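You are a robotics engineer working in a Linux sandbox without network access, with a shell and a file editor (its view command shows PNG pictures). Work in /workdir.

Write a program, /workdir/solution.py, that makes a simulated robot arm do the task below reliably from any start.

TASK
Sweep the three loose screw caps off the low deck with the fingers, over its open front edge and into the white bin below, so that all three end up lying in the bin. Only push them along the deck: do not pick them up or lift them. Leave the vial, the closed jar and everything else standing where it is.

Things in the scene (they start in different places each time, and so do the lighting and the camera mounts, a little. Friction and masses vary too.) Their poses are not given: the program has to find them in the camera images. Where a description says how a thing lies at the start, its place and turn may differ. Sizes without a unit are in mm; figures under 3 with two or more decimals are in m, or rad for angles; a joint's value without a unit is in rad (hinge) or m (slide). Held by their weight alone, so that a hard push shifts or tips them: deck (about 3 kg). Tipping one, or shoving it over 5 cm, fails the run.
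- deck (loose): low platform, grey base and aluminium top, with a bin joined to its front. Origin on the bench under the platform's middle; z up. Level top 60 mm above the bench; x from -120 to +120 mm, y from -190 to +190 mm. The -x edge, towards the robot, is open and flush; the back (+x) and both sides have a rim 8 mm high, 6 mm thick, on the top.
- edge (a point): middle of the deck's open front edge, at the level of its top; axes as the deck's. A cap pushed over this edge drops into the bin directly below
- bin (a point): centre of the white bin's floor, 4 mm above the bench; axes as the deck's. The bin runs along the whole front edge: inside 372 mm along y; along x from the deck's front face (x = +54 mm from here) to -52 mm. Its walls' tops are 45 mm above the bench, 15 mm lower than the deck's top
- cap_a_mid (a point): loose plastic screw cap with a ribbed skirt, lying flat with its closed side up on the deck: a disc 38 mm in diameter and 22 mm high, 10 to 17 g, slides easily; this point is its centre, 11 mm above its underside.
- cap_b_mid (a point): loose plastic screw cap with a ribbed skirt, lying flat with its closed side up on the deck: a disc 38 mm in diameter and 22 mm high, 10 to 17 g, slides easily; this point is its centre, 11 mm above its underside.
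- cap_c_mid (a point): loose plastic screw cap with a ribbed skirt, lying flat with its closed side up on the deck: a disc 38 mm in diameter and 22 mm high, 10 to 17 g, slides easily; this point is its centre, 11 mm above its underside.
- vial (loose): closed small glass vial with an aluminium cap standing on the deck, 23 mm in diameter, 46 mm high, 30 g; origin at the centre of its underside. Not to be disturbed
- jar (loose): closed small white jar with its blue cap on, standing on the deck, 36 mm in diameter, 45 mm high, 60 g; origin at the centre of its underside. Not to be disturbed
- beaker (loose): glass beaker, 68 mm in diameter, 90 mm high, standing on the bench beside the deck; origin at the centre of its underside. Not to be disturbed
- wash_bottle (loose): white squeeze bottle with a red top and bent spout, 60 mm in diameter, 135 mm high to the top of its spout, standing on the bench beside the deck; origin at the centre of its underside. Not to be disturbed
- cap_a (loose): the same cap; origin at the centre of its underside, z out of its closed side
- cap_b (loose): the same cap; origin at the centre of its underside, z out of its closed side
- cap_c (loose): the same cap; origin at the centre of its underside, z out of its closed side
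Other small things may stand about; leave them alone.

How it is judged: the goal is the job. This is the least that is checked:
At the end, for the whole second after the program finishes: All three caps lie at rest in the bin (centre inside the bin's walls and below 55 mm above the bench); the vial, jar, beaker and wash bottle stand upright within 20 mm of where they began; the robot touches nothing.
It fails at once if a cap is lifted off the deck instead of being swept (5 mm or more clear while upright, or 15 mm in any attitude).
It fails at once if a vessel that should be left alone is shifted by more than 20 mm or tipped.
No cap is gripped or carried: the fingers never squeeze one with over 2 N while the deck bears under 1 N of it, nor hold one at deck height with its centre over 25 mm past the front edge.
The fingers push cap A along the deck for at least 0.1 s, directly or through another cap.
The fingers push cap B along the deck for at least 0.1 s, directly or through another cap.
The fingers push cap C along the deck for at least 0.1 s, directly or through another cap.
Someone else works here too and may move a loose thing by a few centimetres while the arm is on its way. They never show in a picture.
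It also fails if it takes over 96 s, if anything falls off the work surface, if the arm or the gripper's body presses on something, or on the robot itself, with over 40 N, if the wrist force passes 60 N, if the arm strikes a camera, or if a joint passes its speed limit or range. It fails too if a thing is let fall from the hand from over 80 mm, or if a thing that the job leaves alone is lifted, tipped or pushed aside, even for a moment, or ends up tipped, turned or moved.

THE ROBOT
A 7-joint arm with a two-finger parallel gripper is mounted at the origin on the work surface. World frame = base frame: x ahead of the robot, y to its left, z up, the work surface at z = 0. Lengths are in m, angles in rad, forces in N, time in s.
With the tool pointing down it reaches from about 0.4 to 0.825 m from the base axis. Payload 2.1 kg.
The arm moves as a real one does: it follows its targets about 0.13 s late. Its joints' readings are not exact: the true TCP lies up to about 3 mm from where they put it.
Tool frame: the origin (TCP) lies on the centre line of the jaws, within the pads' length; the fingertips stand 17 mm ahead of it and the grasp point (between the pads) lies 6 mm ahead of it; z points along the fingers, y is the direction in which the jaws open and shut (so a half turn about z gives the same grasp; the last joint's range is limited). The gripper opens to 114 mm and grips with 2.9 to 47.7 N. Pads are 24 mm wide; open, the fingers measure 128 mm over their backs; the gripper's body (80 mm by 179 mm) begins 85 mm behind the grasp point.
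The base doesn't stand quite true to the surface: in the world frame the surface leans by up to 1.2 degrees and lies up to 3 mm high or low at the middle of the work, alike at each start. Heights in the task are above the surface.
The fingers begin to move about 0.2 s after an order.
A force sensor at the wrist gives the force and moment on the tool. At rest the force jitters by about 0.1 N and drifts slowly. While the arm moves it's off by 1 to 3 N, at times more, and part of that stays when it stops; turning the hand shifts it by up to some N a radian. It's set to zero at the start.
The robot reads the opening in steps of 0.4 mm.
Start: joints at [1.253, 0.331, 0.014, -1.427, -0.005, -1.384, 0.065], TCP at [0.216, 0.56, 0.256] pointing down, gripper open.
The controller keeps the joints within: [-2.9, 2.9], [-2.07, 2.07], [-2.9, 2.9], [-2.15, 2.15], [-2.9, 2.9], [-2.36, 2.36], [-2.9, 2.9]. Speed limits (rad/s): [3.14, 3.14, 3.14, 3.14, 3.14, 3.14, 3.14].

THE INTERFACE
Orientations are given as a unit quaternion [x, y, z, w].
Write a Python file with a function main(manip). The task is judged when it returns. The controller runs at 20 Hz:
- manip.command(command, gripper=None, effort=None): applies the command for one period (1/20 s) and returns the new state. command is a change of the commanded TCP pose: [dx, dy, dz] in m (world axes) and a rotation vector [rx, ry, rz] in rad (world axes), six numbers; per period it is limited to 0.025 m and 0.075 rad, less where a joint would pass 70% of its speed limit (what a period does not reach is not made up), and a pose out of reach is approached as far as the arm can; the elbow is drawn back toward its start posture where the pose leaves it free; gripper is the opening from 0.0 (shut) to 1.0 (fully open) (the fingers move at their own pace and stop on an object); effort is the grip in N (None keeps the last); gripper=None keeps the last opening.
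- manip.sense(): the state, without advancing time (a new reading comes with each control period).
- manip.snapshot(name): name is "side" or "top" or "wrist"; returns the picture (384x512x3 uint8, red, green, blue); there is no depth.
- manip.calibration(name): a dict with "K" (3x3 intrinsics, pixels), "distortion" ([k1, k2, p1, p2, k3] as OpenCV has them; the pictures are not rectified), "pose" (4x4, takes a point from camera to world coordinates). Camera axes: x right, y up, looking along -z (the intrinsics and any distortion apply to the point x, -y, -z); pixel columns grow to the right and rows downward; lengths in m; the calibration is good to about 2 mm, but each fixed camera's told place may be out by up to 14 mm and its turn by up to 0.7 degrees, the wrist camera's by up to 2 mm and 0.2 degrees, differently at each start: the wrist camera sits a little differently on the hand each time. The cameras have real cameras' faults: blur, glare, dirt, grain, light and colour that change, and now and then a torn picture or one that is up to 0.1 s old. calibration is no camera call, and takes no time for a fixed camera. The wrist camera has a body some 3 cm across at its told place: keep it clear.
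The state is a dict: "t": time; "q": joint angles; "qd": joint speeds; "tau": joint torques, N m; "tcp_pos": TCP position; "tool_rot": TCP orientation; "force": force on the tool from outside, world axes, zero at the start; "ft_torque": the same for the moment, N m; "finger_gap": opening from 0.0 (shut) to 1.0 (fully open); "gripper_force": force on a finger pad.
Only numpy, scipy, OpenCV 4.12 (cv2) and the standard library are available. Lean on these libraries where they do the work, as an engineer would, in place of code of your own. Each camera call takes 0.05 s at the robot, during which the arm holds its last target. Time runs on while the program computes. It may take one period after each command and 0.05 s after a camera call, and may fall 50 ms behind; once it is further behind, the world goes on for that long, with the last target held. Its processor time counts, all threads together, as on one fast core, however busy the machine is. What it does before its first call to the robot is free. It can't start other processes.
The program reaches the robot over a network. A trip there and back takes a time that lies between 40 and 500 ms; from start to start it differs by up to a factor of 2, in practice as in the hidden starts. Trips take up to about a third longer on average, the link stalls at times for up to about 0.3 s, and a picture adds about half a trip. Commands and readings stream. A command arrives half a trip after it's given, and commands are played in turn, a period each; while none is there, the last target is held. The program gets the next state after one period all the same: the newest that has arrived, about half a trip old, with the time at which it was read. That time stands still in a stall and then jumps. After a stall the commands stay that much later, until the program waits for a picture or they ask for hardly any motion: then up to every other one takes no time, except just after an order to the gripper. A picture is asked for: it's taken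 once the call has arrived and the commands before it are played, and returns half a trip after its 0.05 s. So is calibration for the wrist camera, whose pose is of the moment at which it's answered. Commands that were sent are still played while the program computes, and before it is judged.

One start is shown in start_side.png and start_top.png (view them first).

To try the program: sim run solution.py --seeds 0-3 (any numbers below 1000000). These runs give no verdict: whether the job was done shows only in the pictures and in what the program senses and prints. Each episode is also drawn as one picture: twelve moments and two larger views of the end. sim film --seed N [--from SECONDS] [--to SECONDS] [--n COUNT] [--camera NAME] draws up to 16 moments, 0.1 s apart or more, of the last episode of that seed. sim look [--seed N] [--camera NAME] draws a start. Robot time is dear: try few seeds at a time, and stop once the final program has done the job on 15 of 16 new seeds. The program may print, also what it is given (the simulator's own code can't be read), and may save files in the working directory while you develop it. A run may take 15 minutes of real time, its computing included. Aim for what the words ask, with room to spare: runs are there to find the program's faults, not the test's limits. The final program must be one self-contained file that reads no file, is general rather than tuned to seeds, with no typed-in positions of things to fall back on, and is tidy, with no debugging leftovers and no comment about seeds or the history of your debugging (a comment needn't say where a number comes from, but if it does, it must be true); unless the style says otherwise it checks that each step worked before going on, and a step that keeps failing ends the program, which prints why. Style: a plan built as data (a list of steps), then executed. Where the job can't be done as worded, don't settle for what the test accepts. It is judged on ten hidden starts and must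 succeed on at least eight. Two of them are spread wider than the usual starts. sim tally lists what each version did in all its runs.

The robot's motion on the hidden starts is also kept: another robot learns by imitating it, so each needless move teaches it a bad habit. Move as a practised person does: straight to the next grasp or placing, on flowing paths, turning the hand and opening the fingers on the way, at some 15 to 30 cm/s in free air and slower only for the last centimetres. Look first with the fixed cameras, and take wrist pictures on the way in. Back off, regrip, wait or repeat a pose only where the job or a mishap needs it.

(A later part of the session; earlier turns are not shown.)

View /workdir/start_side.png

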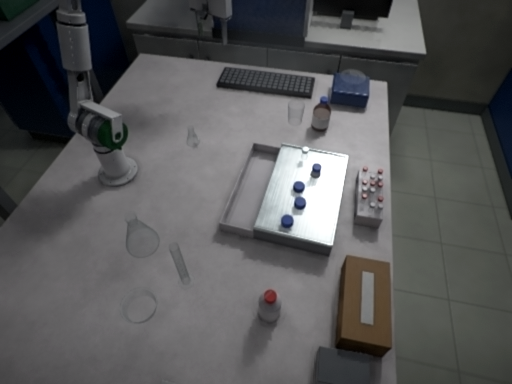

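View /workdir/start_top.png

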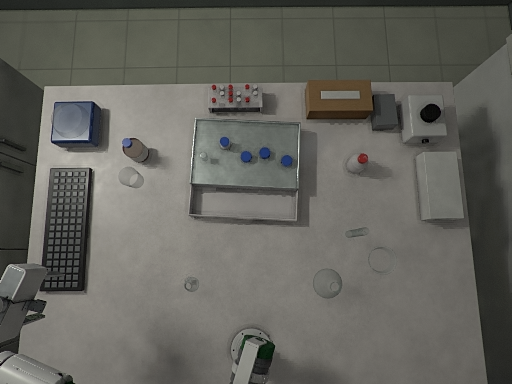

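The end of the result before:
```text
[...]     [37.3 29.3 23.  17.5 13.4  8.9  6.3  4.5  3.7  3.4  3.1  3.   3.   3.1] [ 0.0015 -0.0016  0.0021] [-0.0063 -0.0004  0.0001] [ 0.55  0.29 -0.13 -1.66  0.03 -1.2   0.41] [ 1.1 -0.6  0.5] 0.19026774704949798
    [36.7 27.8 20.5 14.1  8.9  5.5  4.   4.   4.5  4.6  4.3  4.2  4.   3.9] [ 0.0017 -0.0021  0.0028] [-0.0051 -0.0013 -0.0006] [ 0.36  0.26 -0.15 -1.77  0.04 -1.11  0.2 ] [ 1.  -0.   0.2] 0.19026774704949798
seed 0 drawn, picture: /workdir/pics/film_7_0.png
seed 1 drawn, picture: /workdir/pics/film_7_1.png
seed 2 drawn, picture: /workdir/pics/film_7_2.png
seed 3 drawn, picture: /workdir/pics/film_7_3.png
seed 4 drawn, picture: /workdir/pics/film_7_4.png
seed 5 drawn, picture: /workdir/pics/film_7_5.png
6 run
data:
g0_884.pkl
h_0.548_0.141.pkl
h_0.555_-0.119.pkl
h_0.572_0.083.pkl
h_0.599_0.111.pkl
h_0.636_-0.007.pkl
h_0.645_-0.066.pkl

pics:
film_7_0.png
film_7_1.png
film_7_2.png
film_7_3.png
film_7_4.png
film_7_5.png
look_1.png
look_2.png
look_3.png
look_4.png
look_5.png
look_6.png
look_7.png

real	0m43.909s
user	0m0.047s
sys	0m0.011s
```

```bash
cd /workdir; python3 -c "
import cv2,pickle,glob,numpy as np
from scipy.spatial.transform import Rotation as R
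rows=[]
for f in sorted(glob.glob('data/h*')):
    d=pickle.load(open(f,'rb'))['shots']
    rows.append(np.hstack([x[1][:,:,::-1] for x in d[3:] if x[0]=='wrist']))
    print(f)
    for n,im,c,s,s2 in d:
        if n=='wrist':
            Rt=R.from_quat(s2['tool_rot']); print((Rt.inv().apply(c['pose'][:3,3]-s2['tcp_pos'])*1000).round(1),(Rt.inv()*R.from_matrix(c['pose'][:3,:3])).as_euler('xyz',degrees=True).round(2),s['t'],s2['t'])
cv2.imwrite('a.png',np.vstack(rows[:3]));cv2.imwrite('b.png',np.vstack(rows[3:]))
"
```

View /workdir/a.png

View /workdir/b.png

View /workdir/pics/film_7_0.png

```text
data/h_0.548_0.141.pkl
[  76.1   18.5 -161.4] [ 1.6486e+02 -5.0000e-02  8.9980e+01] 1.3583 1.6667
[  76.    18.5 -161.4] [ 1.6486e+02 -5.0000e-02  8.9980e+01] 6.425 6.725
[  76.1   18.5 -161.4] [ 1.6486e+02 -5.0000e-02  8.9980e+01] 9.4667 9.775
[  76.1   18.6 -161.4] [ 1.6486e+02 -5.0000e-02  8.9980e+01] 11.9917 12.2917
data/h_0.555_-0.119.pkl
[  76.1   18.5 -161.4] [ 1.6486e+02 -5.0000e-02  8.9980e+01] 1.85 2.2667
[  76.1   18.5 -161.4] [ 1.6486e+02 -5.0000e-02  8.9980e+01] 7.175 7.6167
[  76.1   18.5 -161.4] [ 1.6485e+02 -5.0000e-02  8.9980e+01] 10.7083 11.1417
[  76.1   18.5 -161.4] [ 1.6486e+02 -5.0000e-02  8.9980e+01] 13.55 13.975
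data/h_0.572_0.083.pkl
[  76.    18.5 -161.4] [ 1.6486e+02 -5.0000e-02  8.9980e+01] 1.4917 1.825
[  76.1   18.5 -161.4] [ 1.6486e+02 -5.0000e-02  8.9980e+01] 6.7583 7.0833
[  76.1   18.5 -161.4] [ 1.6486e+02 -5.0000e-02  8.9980e+01] 9.8917 10.2167
[  76.1   18.6 -161.4] [ 1.6486e+02 -5.0000e-02  8.9990e+01] 12.4667 12.7917
data/h_0.599_0.111.pkl
[  76.    18.5 -161.4] [ 1.6486e+02 -5.0000e-02  8.9980e+01] 1.0417 1.2667
[  76.1   18.5 -161.4] [ 1.6486e+02 -5.0000e-02  8.9980e+01] 5.8667 6.0833
[  76.    18.6 -161.4] [ 1.6486e+02 -5.0000e-02  8.9980e+01] 8.5667 8.7917
[  76.    18.5 -161.4] [ 1.6485e+02 -5.0000e-02  8.9980e+01] 10.8833 11.1083
data/h_0.636_-0.007.pkl
[  76.1   18.5 -161.4] [ 1.6486e+02 -5.0000e-02  8.9980e+01] 1.2917 1.5667
[  76.1   18.5 -161.4] [ 1.6486e+02 -5.0000e-02  8.9980e+01] 6.2583 6.5333
[  76.1   18.5 -161.4] [ 1.6486e+02 -5.0000e-02  8.9980e+01] 9.175 9.4417
[  76.1   18.5 -161.4] [ 1.6486e+02 -5.0000e-02  8.9990e+01] 11.6167 11.9083
data/h_0.645_-0.066.pkl
[  76.1   18.5 -161.4] [ 1.6485e+02 -5.0000e-02  8.9980e+01] 1.2917 1.5833
[  76.1   18.5 -161.4] [ 1.6486e+02 -5.0000e-02  8.9980e+01] 6.275 6.5667
[  76.1   18.6 -161.4] [ 1.6486e+02 -5.0000e-02  8.9980e+01] 9.225 9.5083
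[  76.    18.5 -161.4] [ 1.6486e+02 -5.0000e-02  8.9980e+01] 11.7 11.9833
```

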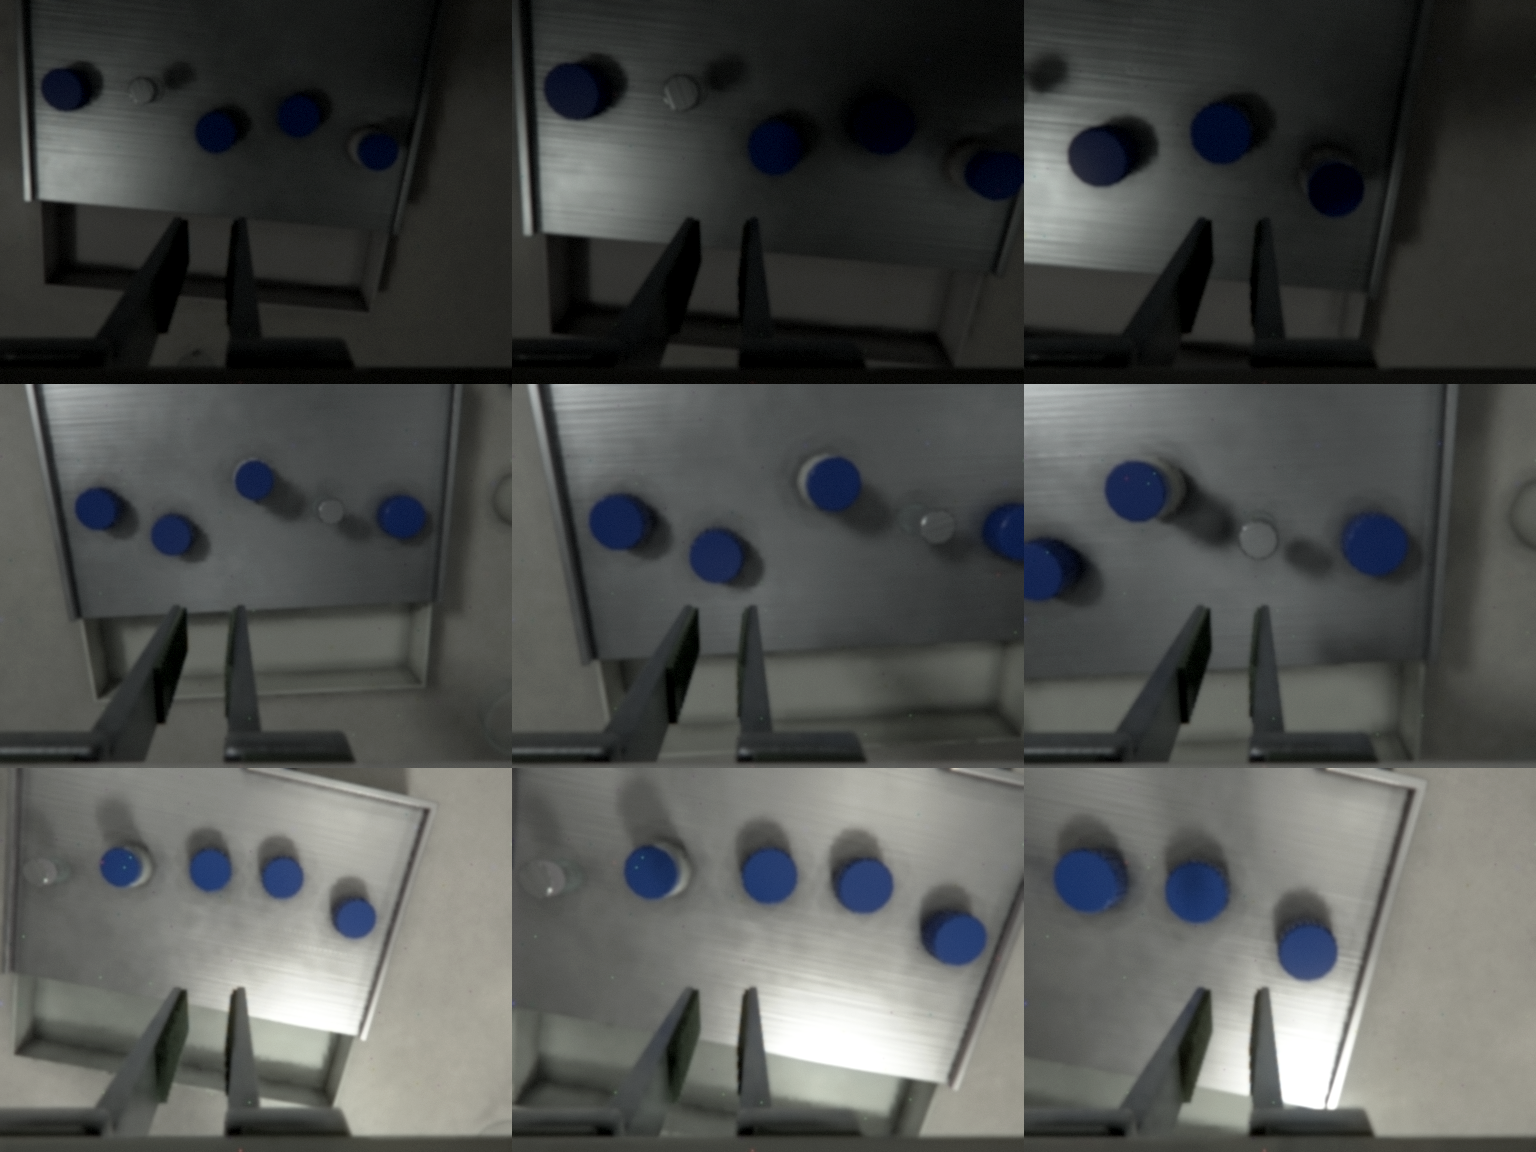

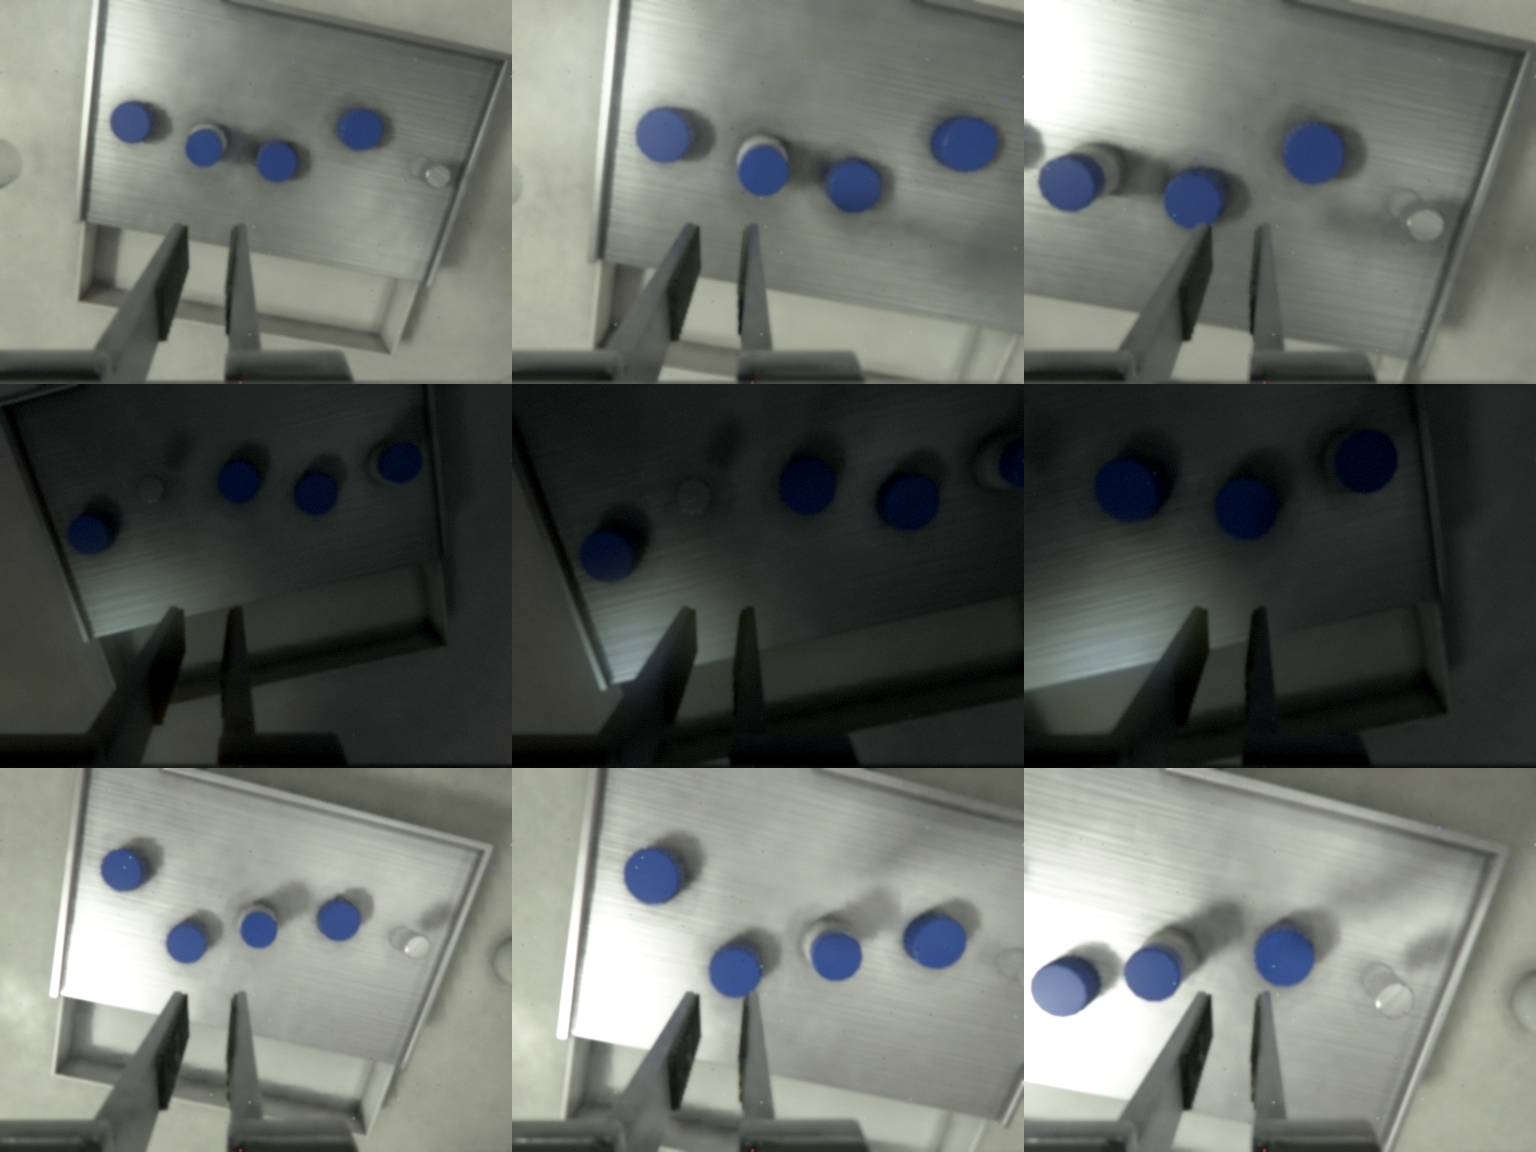

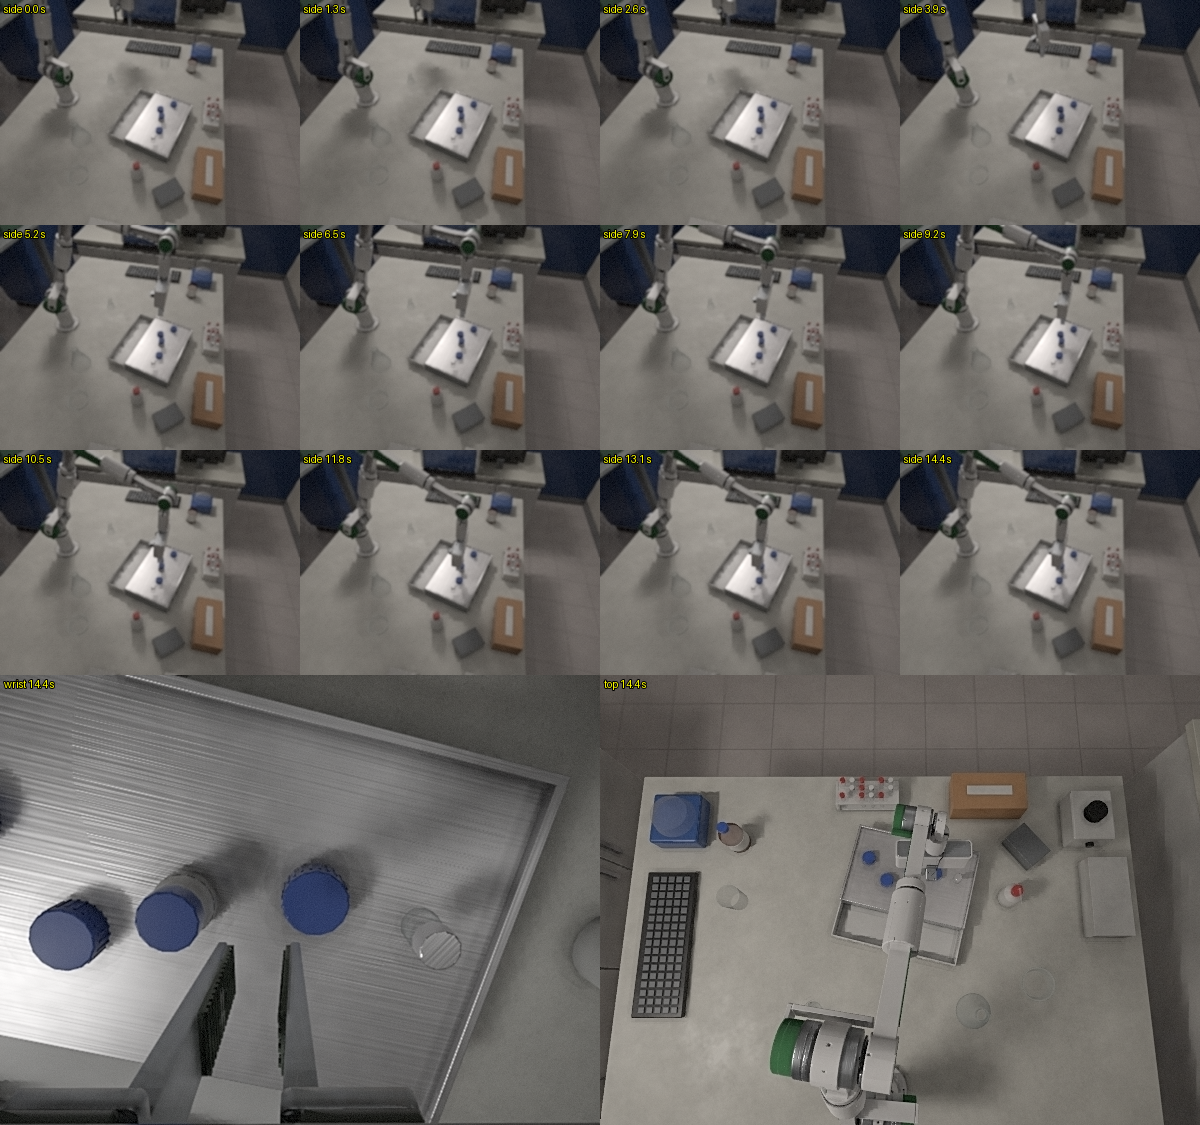

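```bash
cd /workdir; cat > dev.py <<'E'
import cv2,pickle,glob,numpy as np
def load(p='data/h*'): return [pickle.load(open(f,'rb'))['shots'] for f in sorted(glob.glob(p))]
def proj(c,P):
    q=(P.reshape(-1,3)-c['pose'][:3,3])@c['pose'][:3,:3]*[1,-1,-1]
    return cv2.projectPoints(q,np.zeros(3),np.zeros(3),c['K'],c['distortion'])[0].reshape(P.shape[:-1]+(2,))
def gam(im,g=0.5):
    f=(im/255.)**g; return np.clip(f/np.percentile(f,99)*255,0,255).astype(np.uint8)[:,:,::-1].copy()
def grid(ims,n): 
    ims=list(ims)
    while len(ims)%n: ims.append(np.zeros_like(ims[0]))
    return np.vstack([np.hstack(ims[i:i+n]) for i in range(0,len(ims),n)])
E
python3 -c "
from dev import *
D=load(); ims=[]
for d in D:
    for k in (0,1,7,8):
        n,im,c,_,_=d[k]
        ce=d[3][3]['tcp_pos']*[1,1,0]+[0,0,0.06]
        u=proj(c,ce)
        ims.append(cv2.resize(cv2.getRectSubPix(gam(im,1),(190,160),tuple(u.astype(float))),None,fx=2,fy=2,interpolation=cv2.INTER_CUBIC))
cv2.imwrite('a.png',grid(ims,4))
cv2.imwrite('b.png',grid([cv2.resize(gam(D[i][3][1]),None,fx=1.7,fy=1.7) for i in (0,4,2,1)],2))
"
```

View /workdir/a.png

View /workdir/b.png

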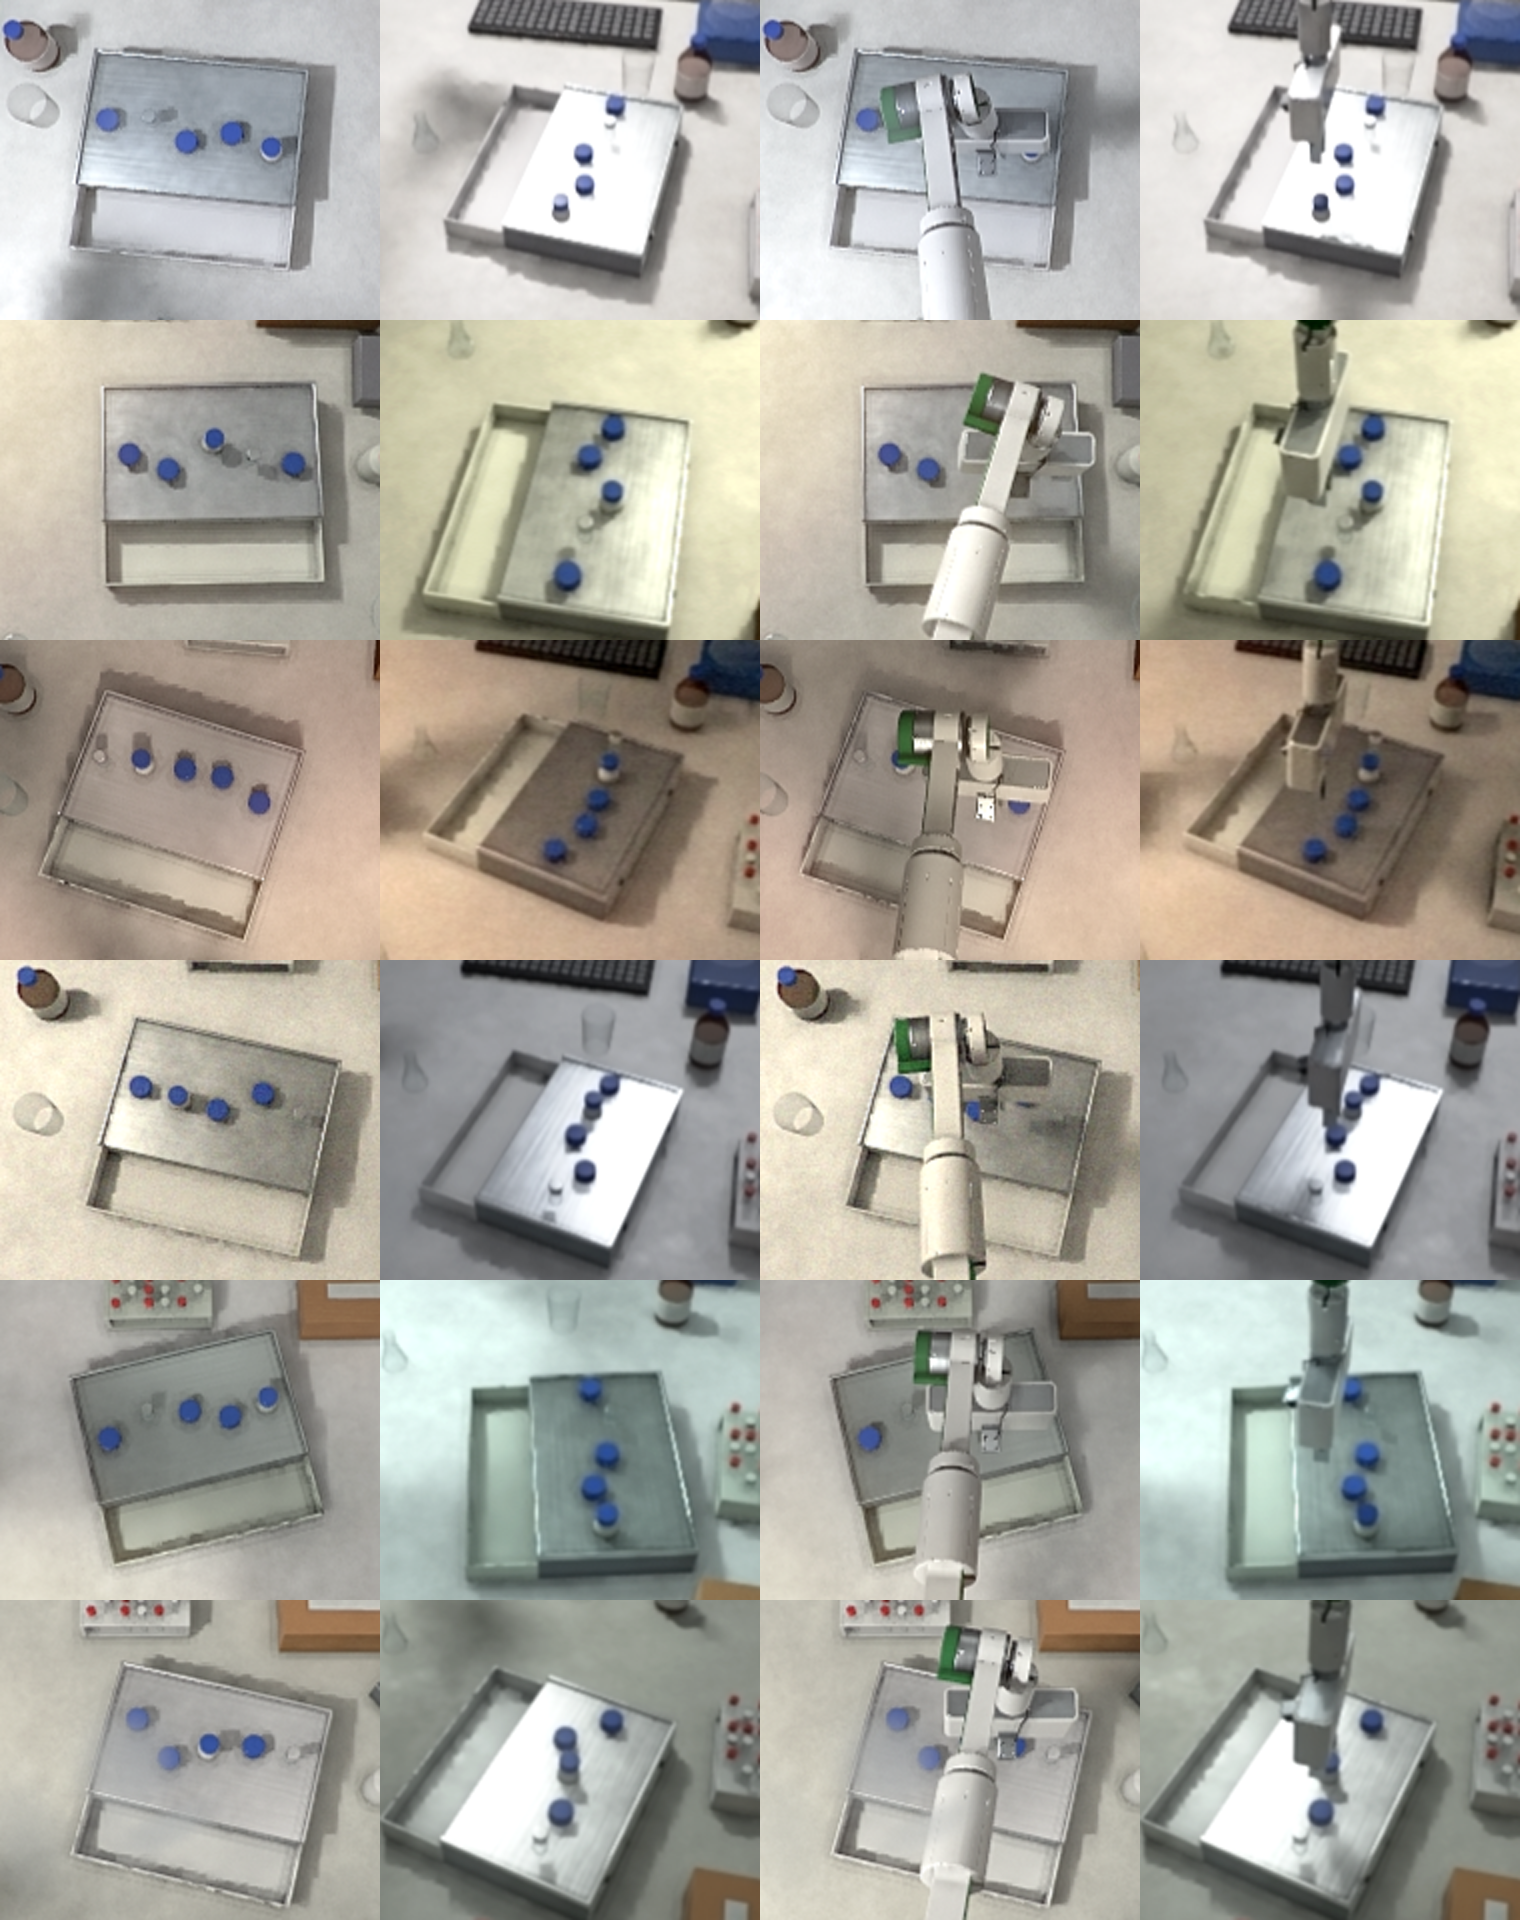

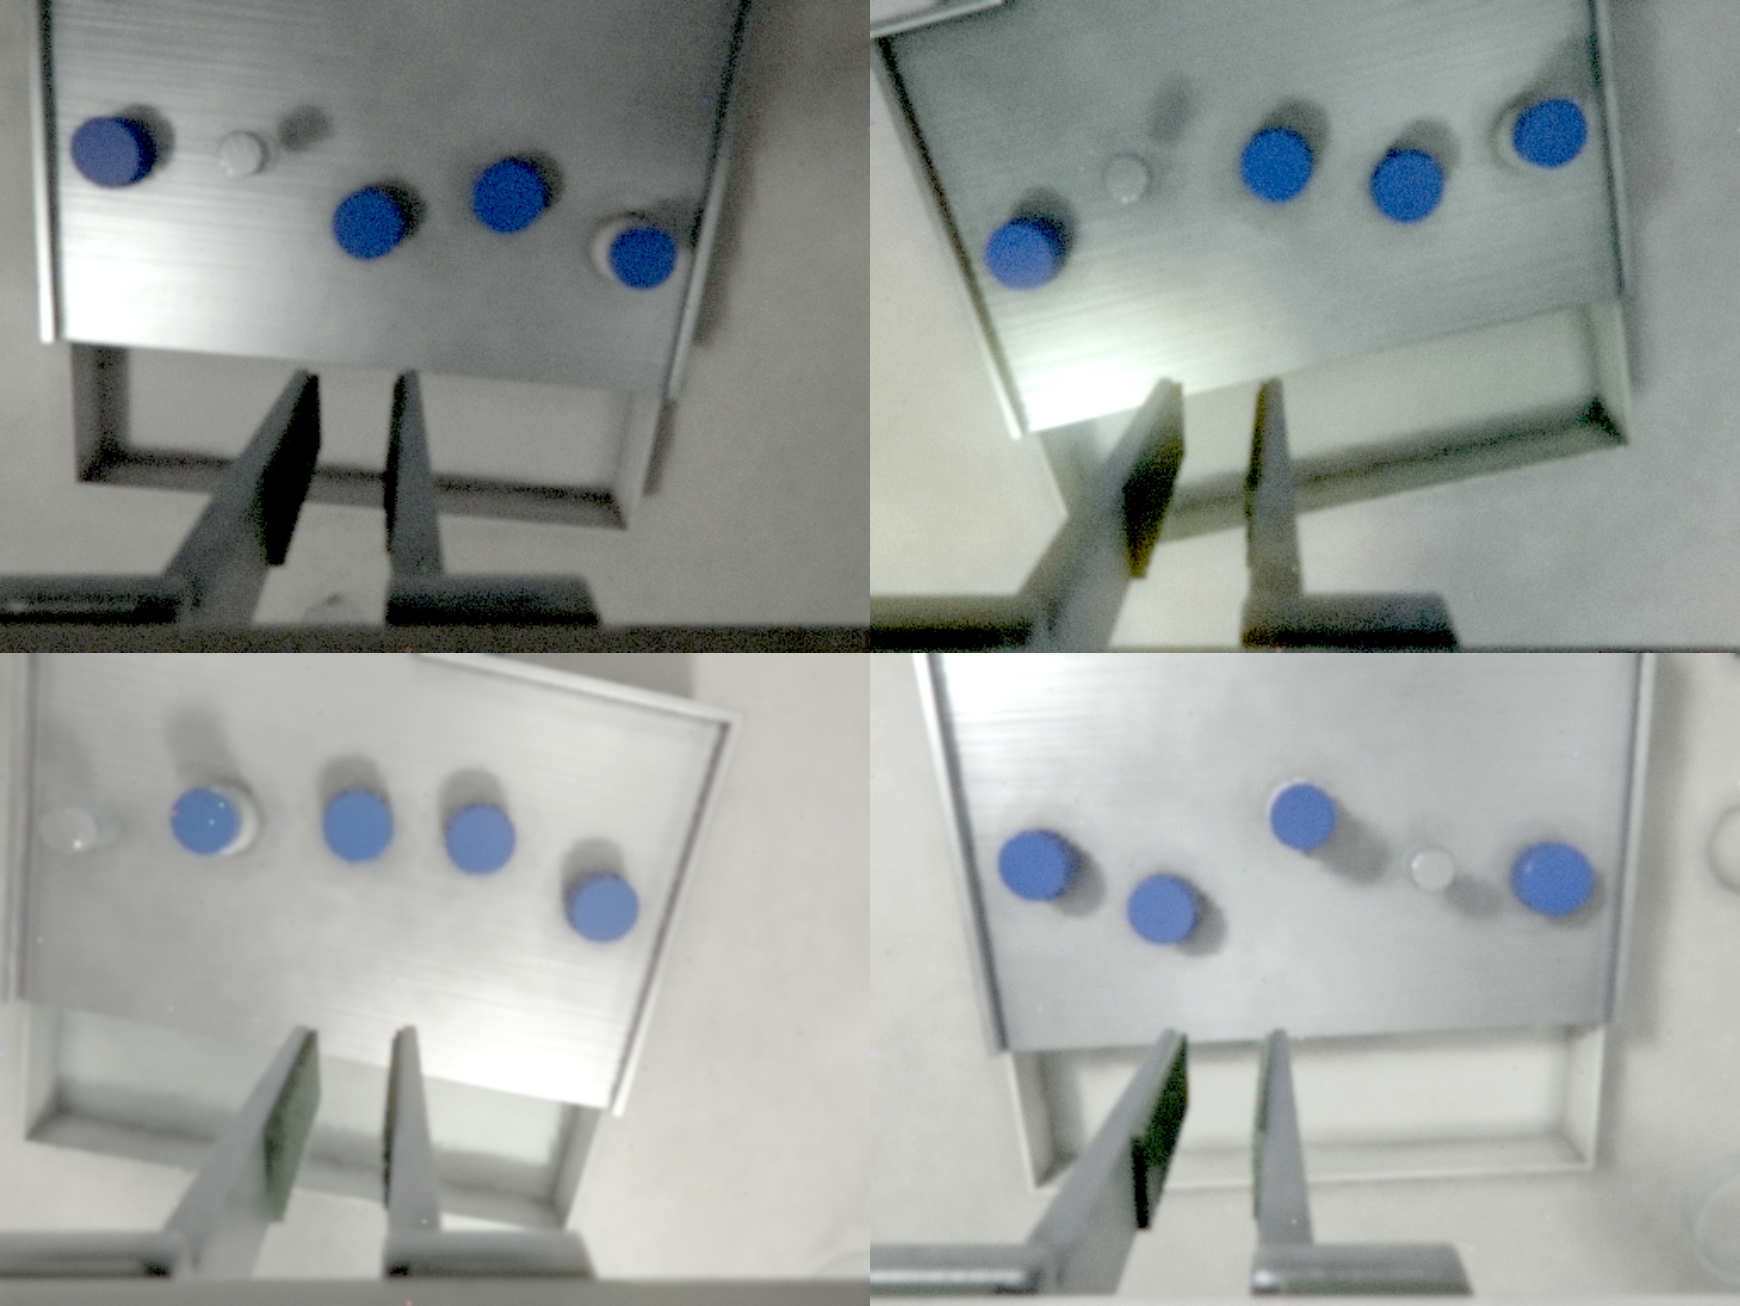

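```bash
cd /workdir; cat > percep.py <<'E'
from dataclasses import dataclass, field

import cv2
import numpy as np
from scipy import ndimage, optimize
from scipy.spatial.transform import Rotation, Slerp

cv2.setNumThreads(1)

# Sizes in metres. The deck frame has its origin in the middle of the deck's top.
DECK_HEIGHT = 0.060
HALF_X, HALF_Y = 0.120, 0.190
RIM_HEIGHT, RIM_WIDTH = 0.008, 0.006
BIN_FRONT, BIN_TOP, BIN_FLOOR = -0.228, -0.015, -0.056
CAP_RADIUS, CAP_HEIGHT = 0.019, 0.022
JAR_RADIUS, JAR_HEIGHT = 0.018, 0.045
VIAL_RADIUS, VIAL_HEIGHT = 0.0115, 0.046


# ---------------------------------------------------------------- pictures

def frame(position, rotation):
    pose = np.eye(4)
    pose[:3, :3], pose[:3, 3] = rotation.as_matrix(), position
    return pose


def level_frame(x, y, z, yaw):
    return frame([x, y, z], Rotation.from_euler("z", yaw))


def apply(pose, points):
    return np.asarray(points) @ pose[:3, :3].T + pose[:3, 3]


def yaw_of(pose):
    return np.arctan2(pose[1, 0], pose[0, 0])


@dataclass
class Grid:
    """A raster on a level plane of some frame: rows run along x, columns along y."""
    low: tuple
    high: tuple
    step: float

    @property
    def shape(self):
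        return tuple(int(round((h - l) / self.step)) + 1 for l, h in zip(self.low, self.high))

    def to_plane(self, cells):
        return np.asarray(self.low) + np.asarray(cells) * self.step


class View:
    """An undistorted picture and the pose it was taken from."""

    def __init__(self, picture, calibration, pose, hidden=None):
        self.K, self.pose = np.asarray(calibration["K"]), np.asarray(pose)
        if np.any(calibration["distortion"]):
            picture = cv2.undistort(picture, self.K, np.asarray(calibration["distortion"]))
        self.valid = np.zeros(picture.shape[:2], np.float32)
        self.valid[3:-3, 3:-3] = 1
        if hidden is not None:
            cv2.fillPoly(self.valid, [np.int32(p) for p in hidden], 0)
        rgb = cv2.GaussianBlur(picture.astype(np.float32), (0, 0), 0.8)
        grey = np.median(rgb[::6, ::6][self.valid[::6, ::6] > 0], axis=0) + 1
        rgb *= grey.mean() / grey
        self.tone = np.log(rgb.mean(axis=2) + 10)
        self.blue = rgb[..., 2] - rgb[..., :2].mean(axis=2)
        self.blue_share = cv2.blur(self.blue, (3, 3)) / (cv2.blur(rgb[..., 2], (3, 3)) + 8)

    def projection(self, base):
        return self.K @ np.diag([1, -1, -1]) @ (np.linalg.inv(self.pose) @ base)[:3]

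    def pixels(self, base, points):
        matrix = self.projection(base)
        scaled = points @ matrix[:, :3].T + matrix[:, 3]
        return scaled[..., :2] / scaled[..., 2:]

    def eye(self, base):
        return apply(np.linalg.inv(base), self.pose[:3, 3])

    def flatten(self, layer, base, grid, height):
        """A layer of the picture as it falls on a level plane of the frame `base`."""
        cells = np.array([[0, grid.step, grid.low[0]], [grid.step, 0, grid.low[1]],
                          [0, 0, height], [0, 0, 1]])
        return cv2.warpPerspective(layer, self.projection(base) @ cells, grid.shape[::-1],
                                   flags=cv2.INTER_LINEAR | cv2.WARP_INVERSE_MAP)


def sample(layer, pixels):
    pixels = pixels.astype(np.float32)
    return cv2.remap(layer, pixels[..., 0], pixels[..., 1], cv2.INTER_LINEAR)


# ---------------------------------------------------------------- the deck

# Straight edges: (axis across the edge, place on that axis, extent along the other, height).
OUTLINE = [
    (0, -HALF_X, (-0.18, 0.18), 0.0),
    (0, HALF_X - RIM_WIDTH / 2, (-0.18, 0.18), RIM_HEIGHT),
    (0, BIN_FRONT, (-0.18, 0.18), BIN_TOP),
    *[(1, s * (HALF_Y - RIM_WIDTH / 2), (-0.115, 0.115), RIM_HEIGHT) for s in (-1, 1)],
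    *[(1, s * (HALF_Y - 0.002), (-0.22, -0.13), BIN_TOP) for s in (-1, 1)],
]


def search_deck(view, guess, reach, turns, step):
    """The level pose near `guess` at which the deck's outline meets the most straight edges."""
    grid = Grid((-0.24 - reach[0], -0.2 - reach[1]), (0.13 + reach[0], 0.2 + reach[1]), step)
    shifts = [int(2 * r / step) + 1 for r in reach]
    piece = 0.09
    usable = cv2.erode(view.valid, np.ones((7, 7)))
    slope = [cv2.Sobel(view.tone, cv2.CV_32F, *d, scale=1 / 8) * usable for d in ((1, 0), (0, 1))]
    size = np.hypot(*slope)
    slope = cv2.merge([s / (size + 0.02) for s in slope])
    best = (-1, None)
    for turn in turns:
        base = guess @ level_frame(0, 0, 0, turn)
        lines, score = {}, np.zeros(shifts, np.float32)
        for axis, place, (start, end), height in OUTLINE:
            if (axis, height) not in lines:
                ends = view.pixels(base, np.array([[0, 0, height], [0.01 * axis, 0.01 * (1 - axis), height]]))
                along = (ends[1] - ends[0]) / np.linalg.norm(ends[1] - ends[0])
                across = cv2.transform(view.flatten(slope, base, grid, height), np.array([[along[1], -along[0]]]))
                n = int(piece / step) | 1
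                line = np.abs(cv2.blur(across, (1, n) if axis else (n, 1)))
                lines[axis, height] = cv2.blur(line, (3, 1) if axis else (1, 3))
            count = max(1, round((end - start) / piece))
            for middle in start + (np.arange(count) + 0.5) * (end - start) / count:
                point = (middle, place) if axis else (place, middle)
                i, j = (int(round((p - r - l) / step)) for p, r, l in zip(point, reach, grid.low))
                score += lines[axis, height][i:i + shifts[0], j:j + shifts[1]]
        i, j = np.unravel_index(score.argmax(), score.shape)
        if score[i, j] > best[0]:
            best = (score[i, j], base @ level_frame(i * step - reach[0], j * step - reach[1], 0, 0))
    return best
E
cat > t1.py <<'E'
from dev import *; from percep import *; import time
def draw(im,v,T,col=(0,0,255),s=1):
    for ax,pl,(a,b),h in OUTLINE:
        p=np.array([[a,pl,h],[b,pl,h]]) if ax else np.array([[pl,a,h],[pl,b,h]])
        u=np.int32((v.pixels(T,p)*s+(s-1)/2)*16); cv2.line(im,tuple(map(int,u[0])),tuple(map(int,u[1])),col,1,cv2.LINE_AA,4)
HID=[[(178,212),(196,212),(196,384),(0,384),(0,328),(92,328)],[(226,212),(252,212),(268,328),(362,328),(370,384),(218,384)],[(0,358),(512,358),(512,384),(0,384)]]
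if __name__=='__main__':
  ims=[]
  for d in load():
    n,im,c,_,_=d[0]; t=time.time(); v=View(im,c,c['pose'])
    sc,T=search_deck(v,level_frame(.6,0,.06,0),(.2,.32),np.radians(np.arange(-42,43,2)),.004)
    print('top',sc,T[:3,3].round(3),np.degrees(yaw_of(T)),time.time()-t)
    o=gam(cv2.undistort(im,c['K'],c['distortion']),1); draw(o,v,T); ims.append(o)
    for k in (3,5):
        n,im,c,_,_=d[k]; t=time.time(); v=View(im,c,c['pose'],HID)
        sc,T2=search_deck(v,T,(.06,.06),np.radians(np.arange(-6,6.1,1.5)),.002)
        print('   w',sc,T2[:3,3].round(3),np.degrees(yaw_of(T2)),time.time()-t)
        o=gam(im); draw(o,v,T2); ims.append(o)
  cv2.imwrite('a.png',grid(ims[:9],3));cv2.imwrite('b.png',grid(ims[9:],3))
E
python3 t1.py
```

View /workdir/a.png

View /workdir/b.png

```text
top 10.930883 [0.576 0.155 0.06 ] -6.000000000000001 0.19286370277404785
   w 7.061956 [0.574 0.152 0.06 ] -6.000000000000001 0.07866907119750977
   w 4.5881166 [0.572 0.152 0.06 ] -6.000000000000001 0.11112213134765625
top 13.520373 [ 0.569 -0.141  0.06 ] 2.0 0.20729613304138184
   w 7.158014 [ 0.571 -0.137  0.06 ] 3.4999999999999996 0.08883953094482422
   w 4.424076 [ 0.567 -0.131  0.06 ] 2.0 0.09630584716796875
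top 11.362727 [0.57  0.129 0.06 ] -12.0 0.21738147735595703
   w 5.6269326 [0.573 0.122 0.06 ] -12.0 0.08091902732849121
   w 3.1231644 [0.575 0.124 0.06 ] -12.0 0.09485626220703125
top 12.504613 [0.594 0.067 0.06 ] -12.0 0.1903998851776123
   w 6.3948374 [0.58  0.059 0.06 ] -12.0 0.08913183212280273
   w 3.6553593 [0.58  0.068 0.06 ] -12.0 0.09850144386291504
top 10.967624 [0.63  0.012 0.06 ] 13.999999999999998 0.2037644386291504
   w 6.440884 [ 0.66  -0.001  0.06 ] 13.999999999999998 0.10667014122009277
   w 3.9892023 [ 0.663 -0.003  0.06 ] 13.999999999999998 0.11064720153808594
top 11.753681 [ 0.624 -0.084  0.06 ] -13.999999999999998 0.20499944686889648
   w 7.6167226 [ 0.614 -0.084  0.06 ] -13.999999999999998 0.09677290916442871
   w 4.0728693 [ 0.613 -0.088  0.06 ] -12.499999999999998 0.09928441047668457
```

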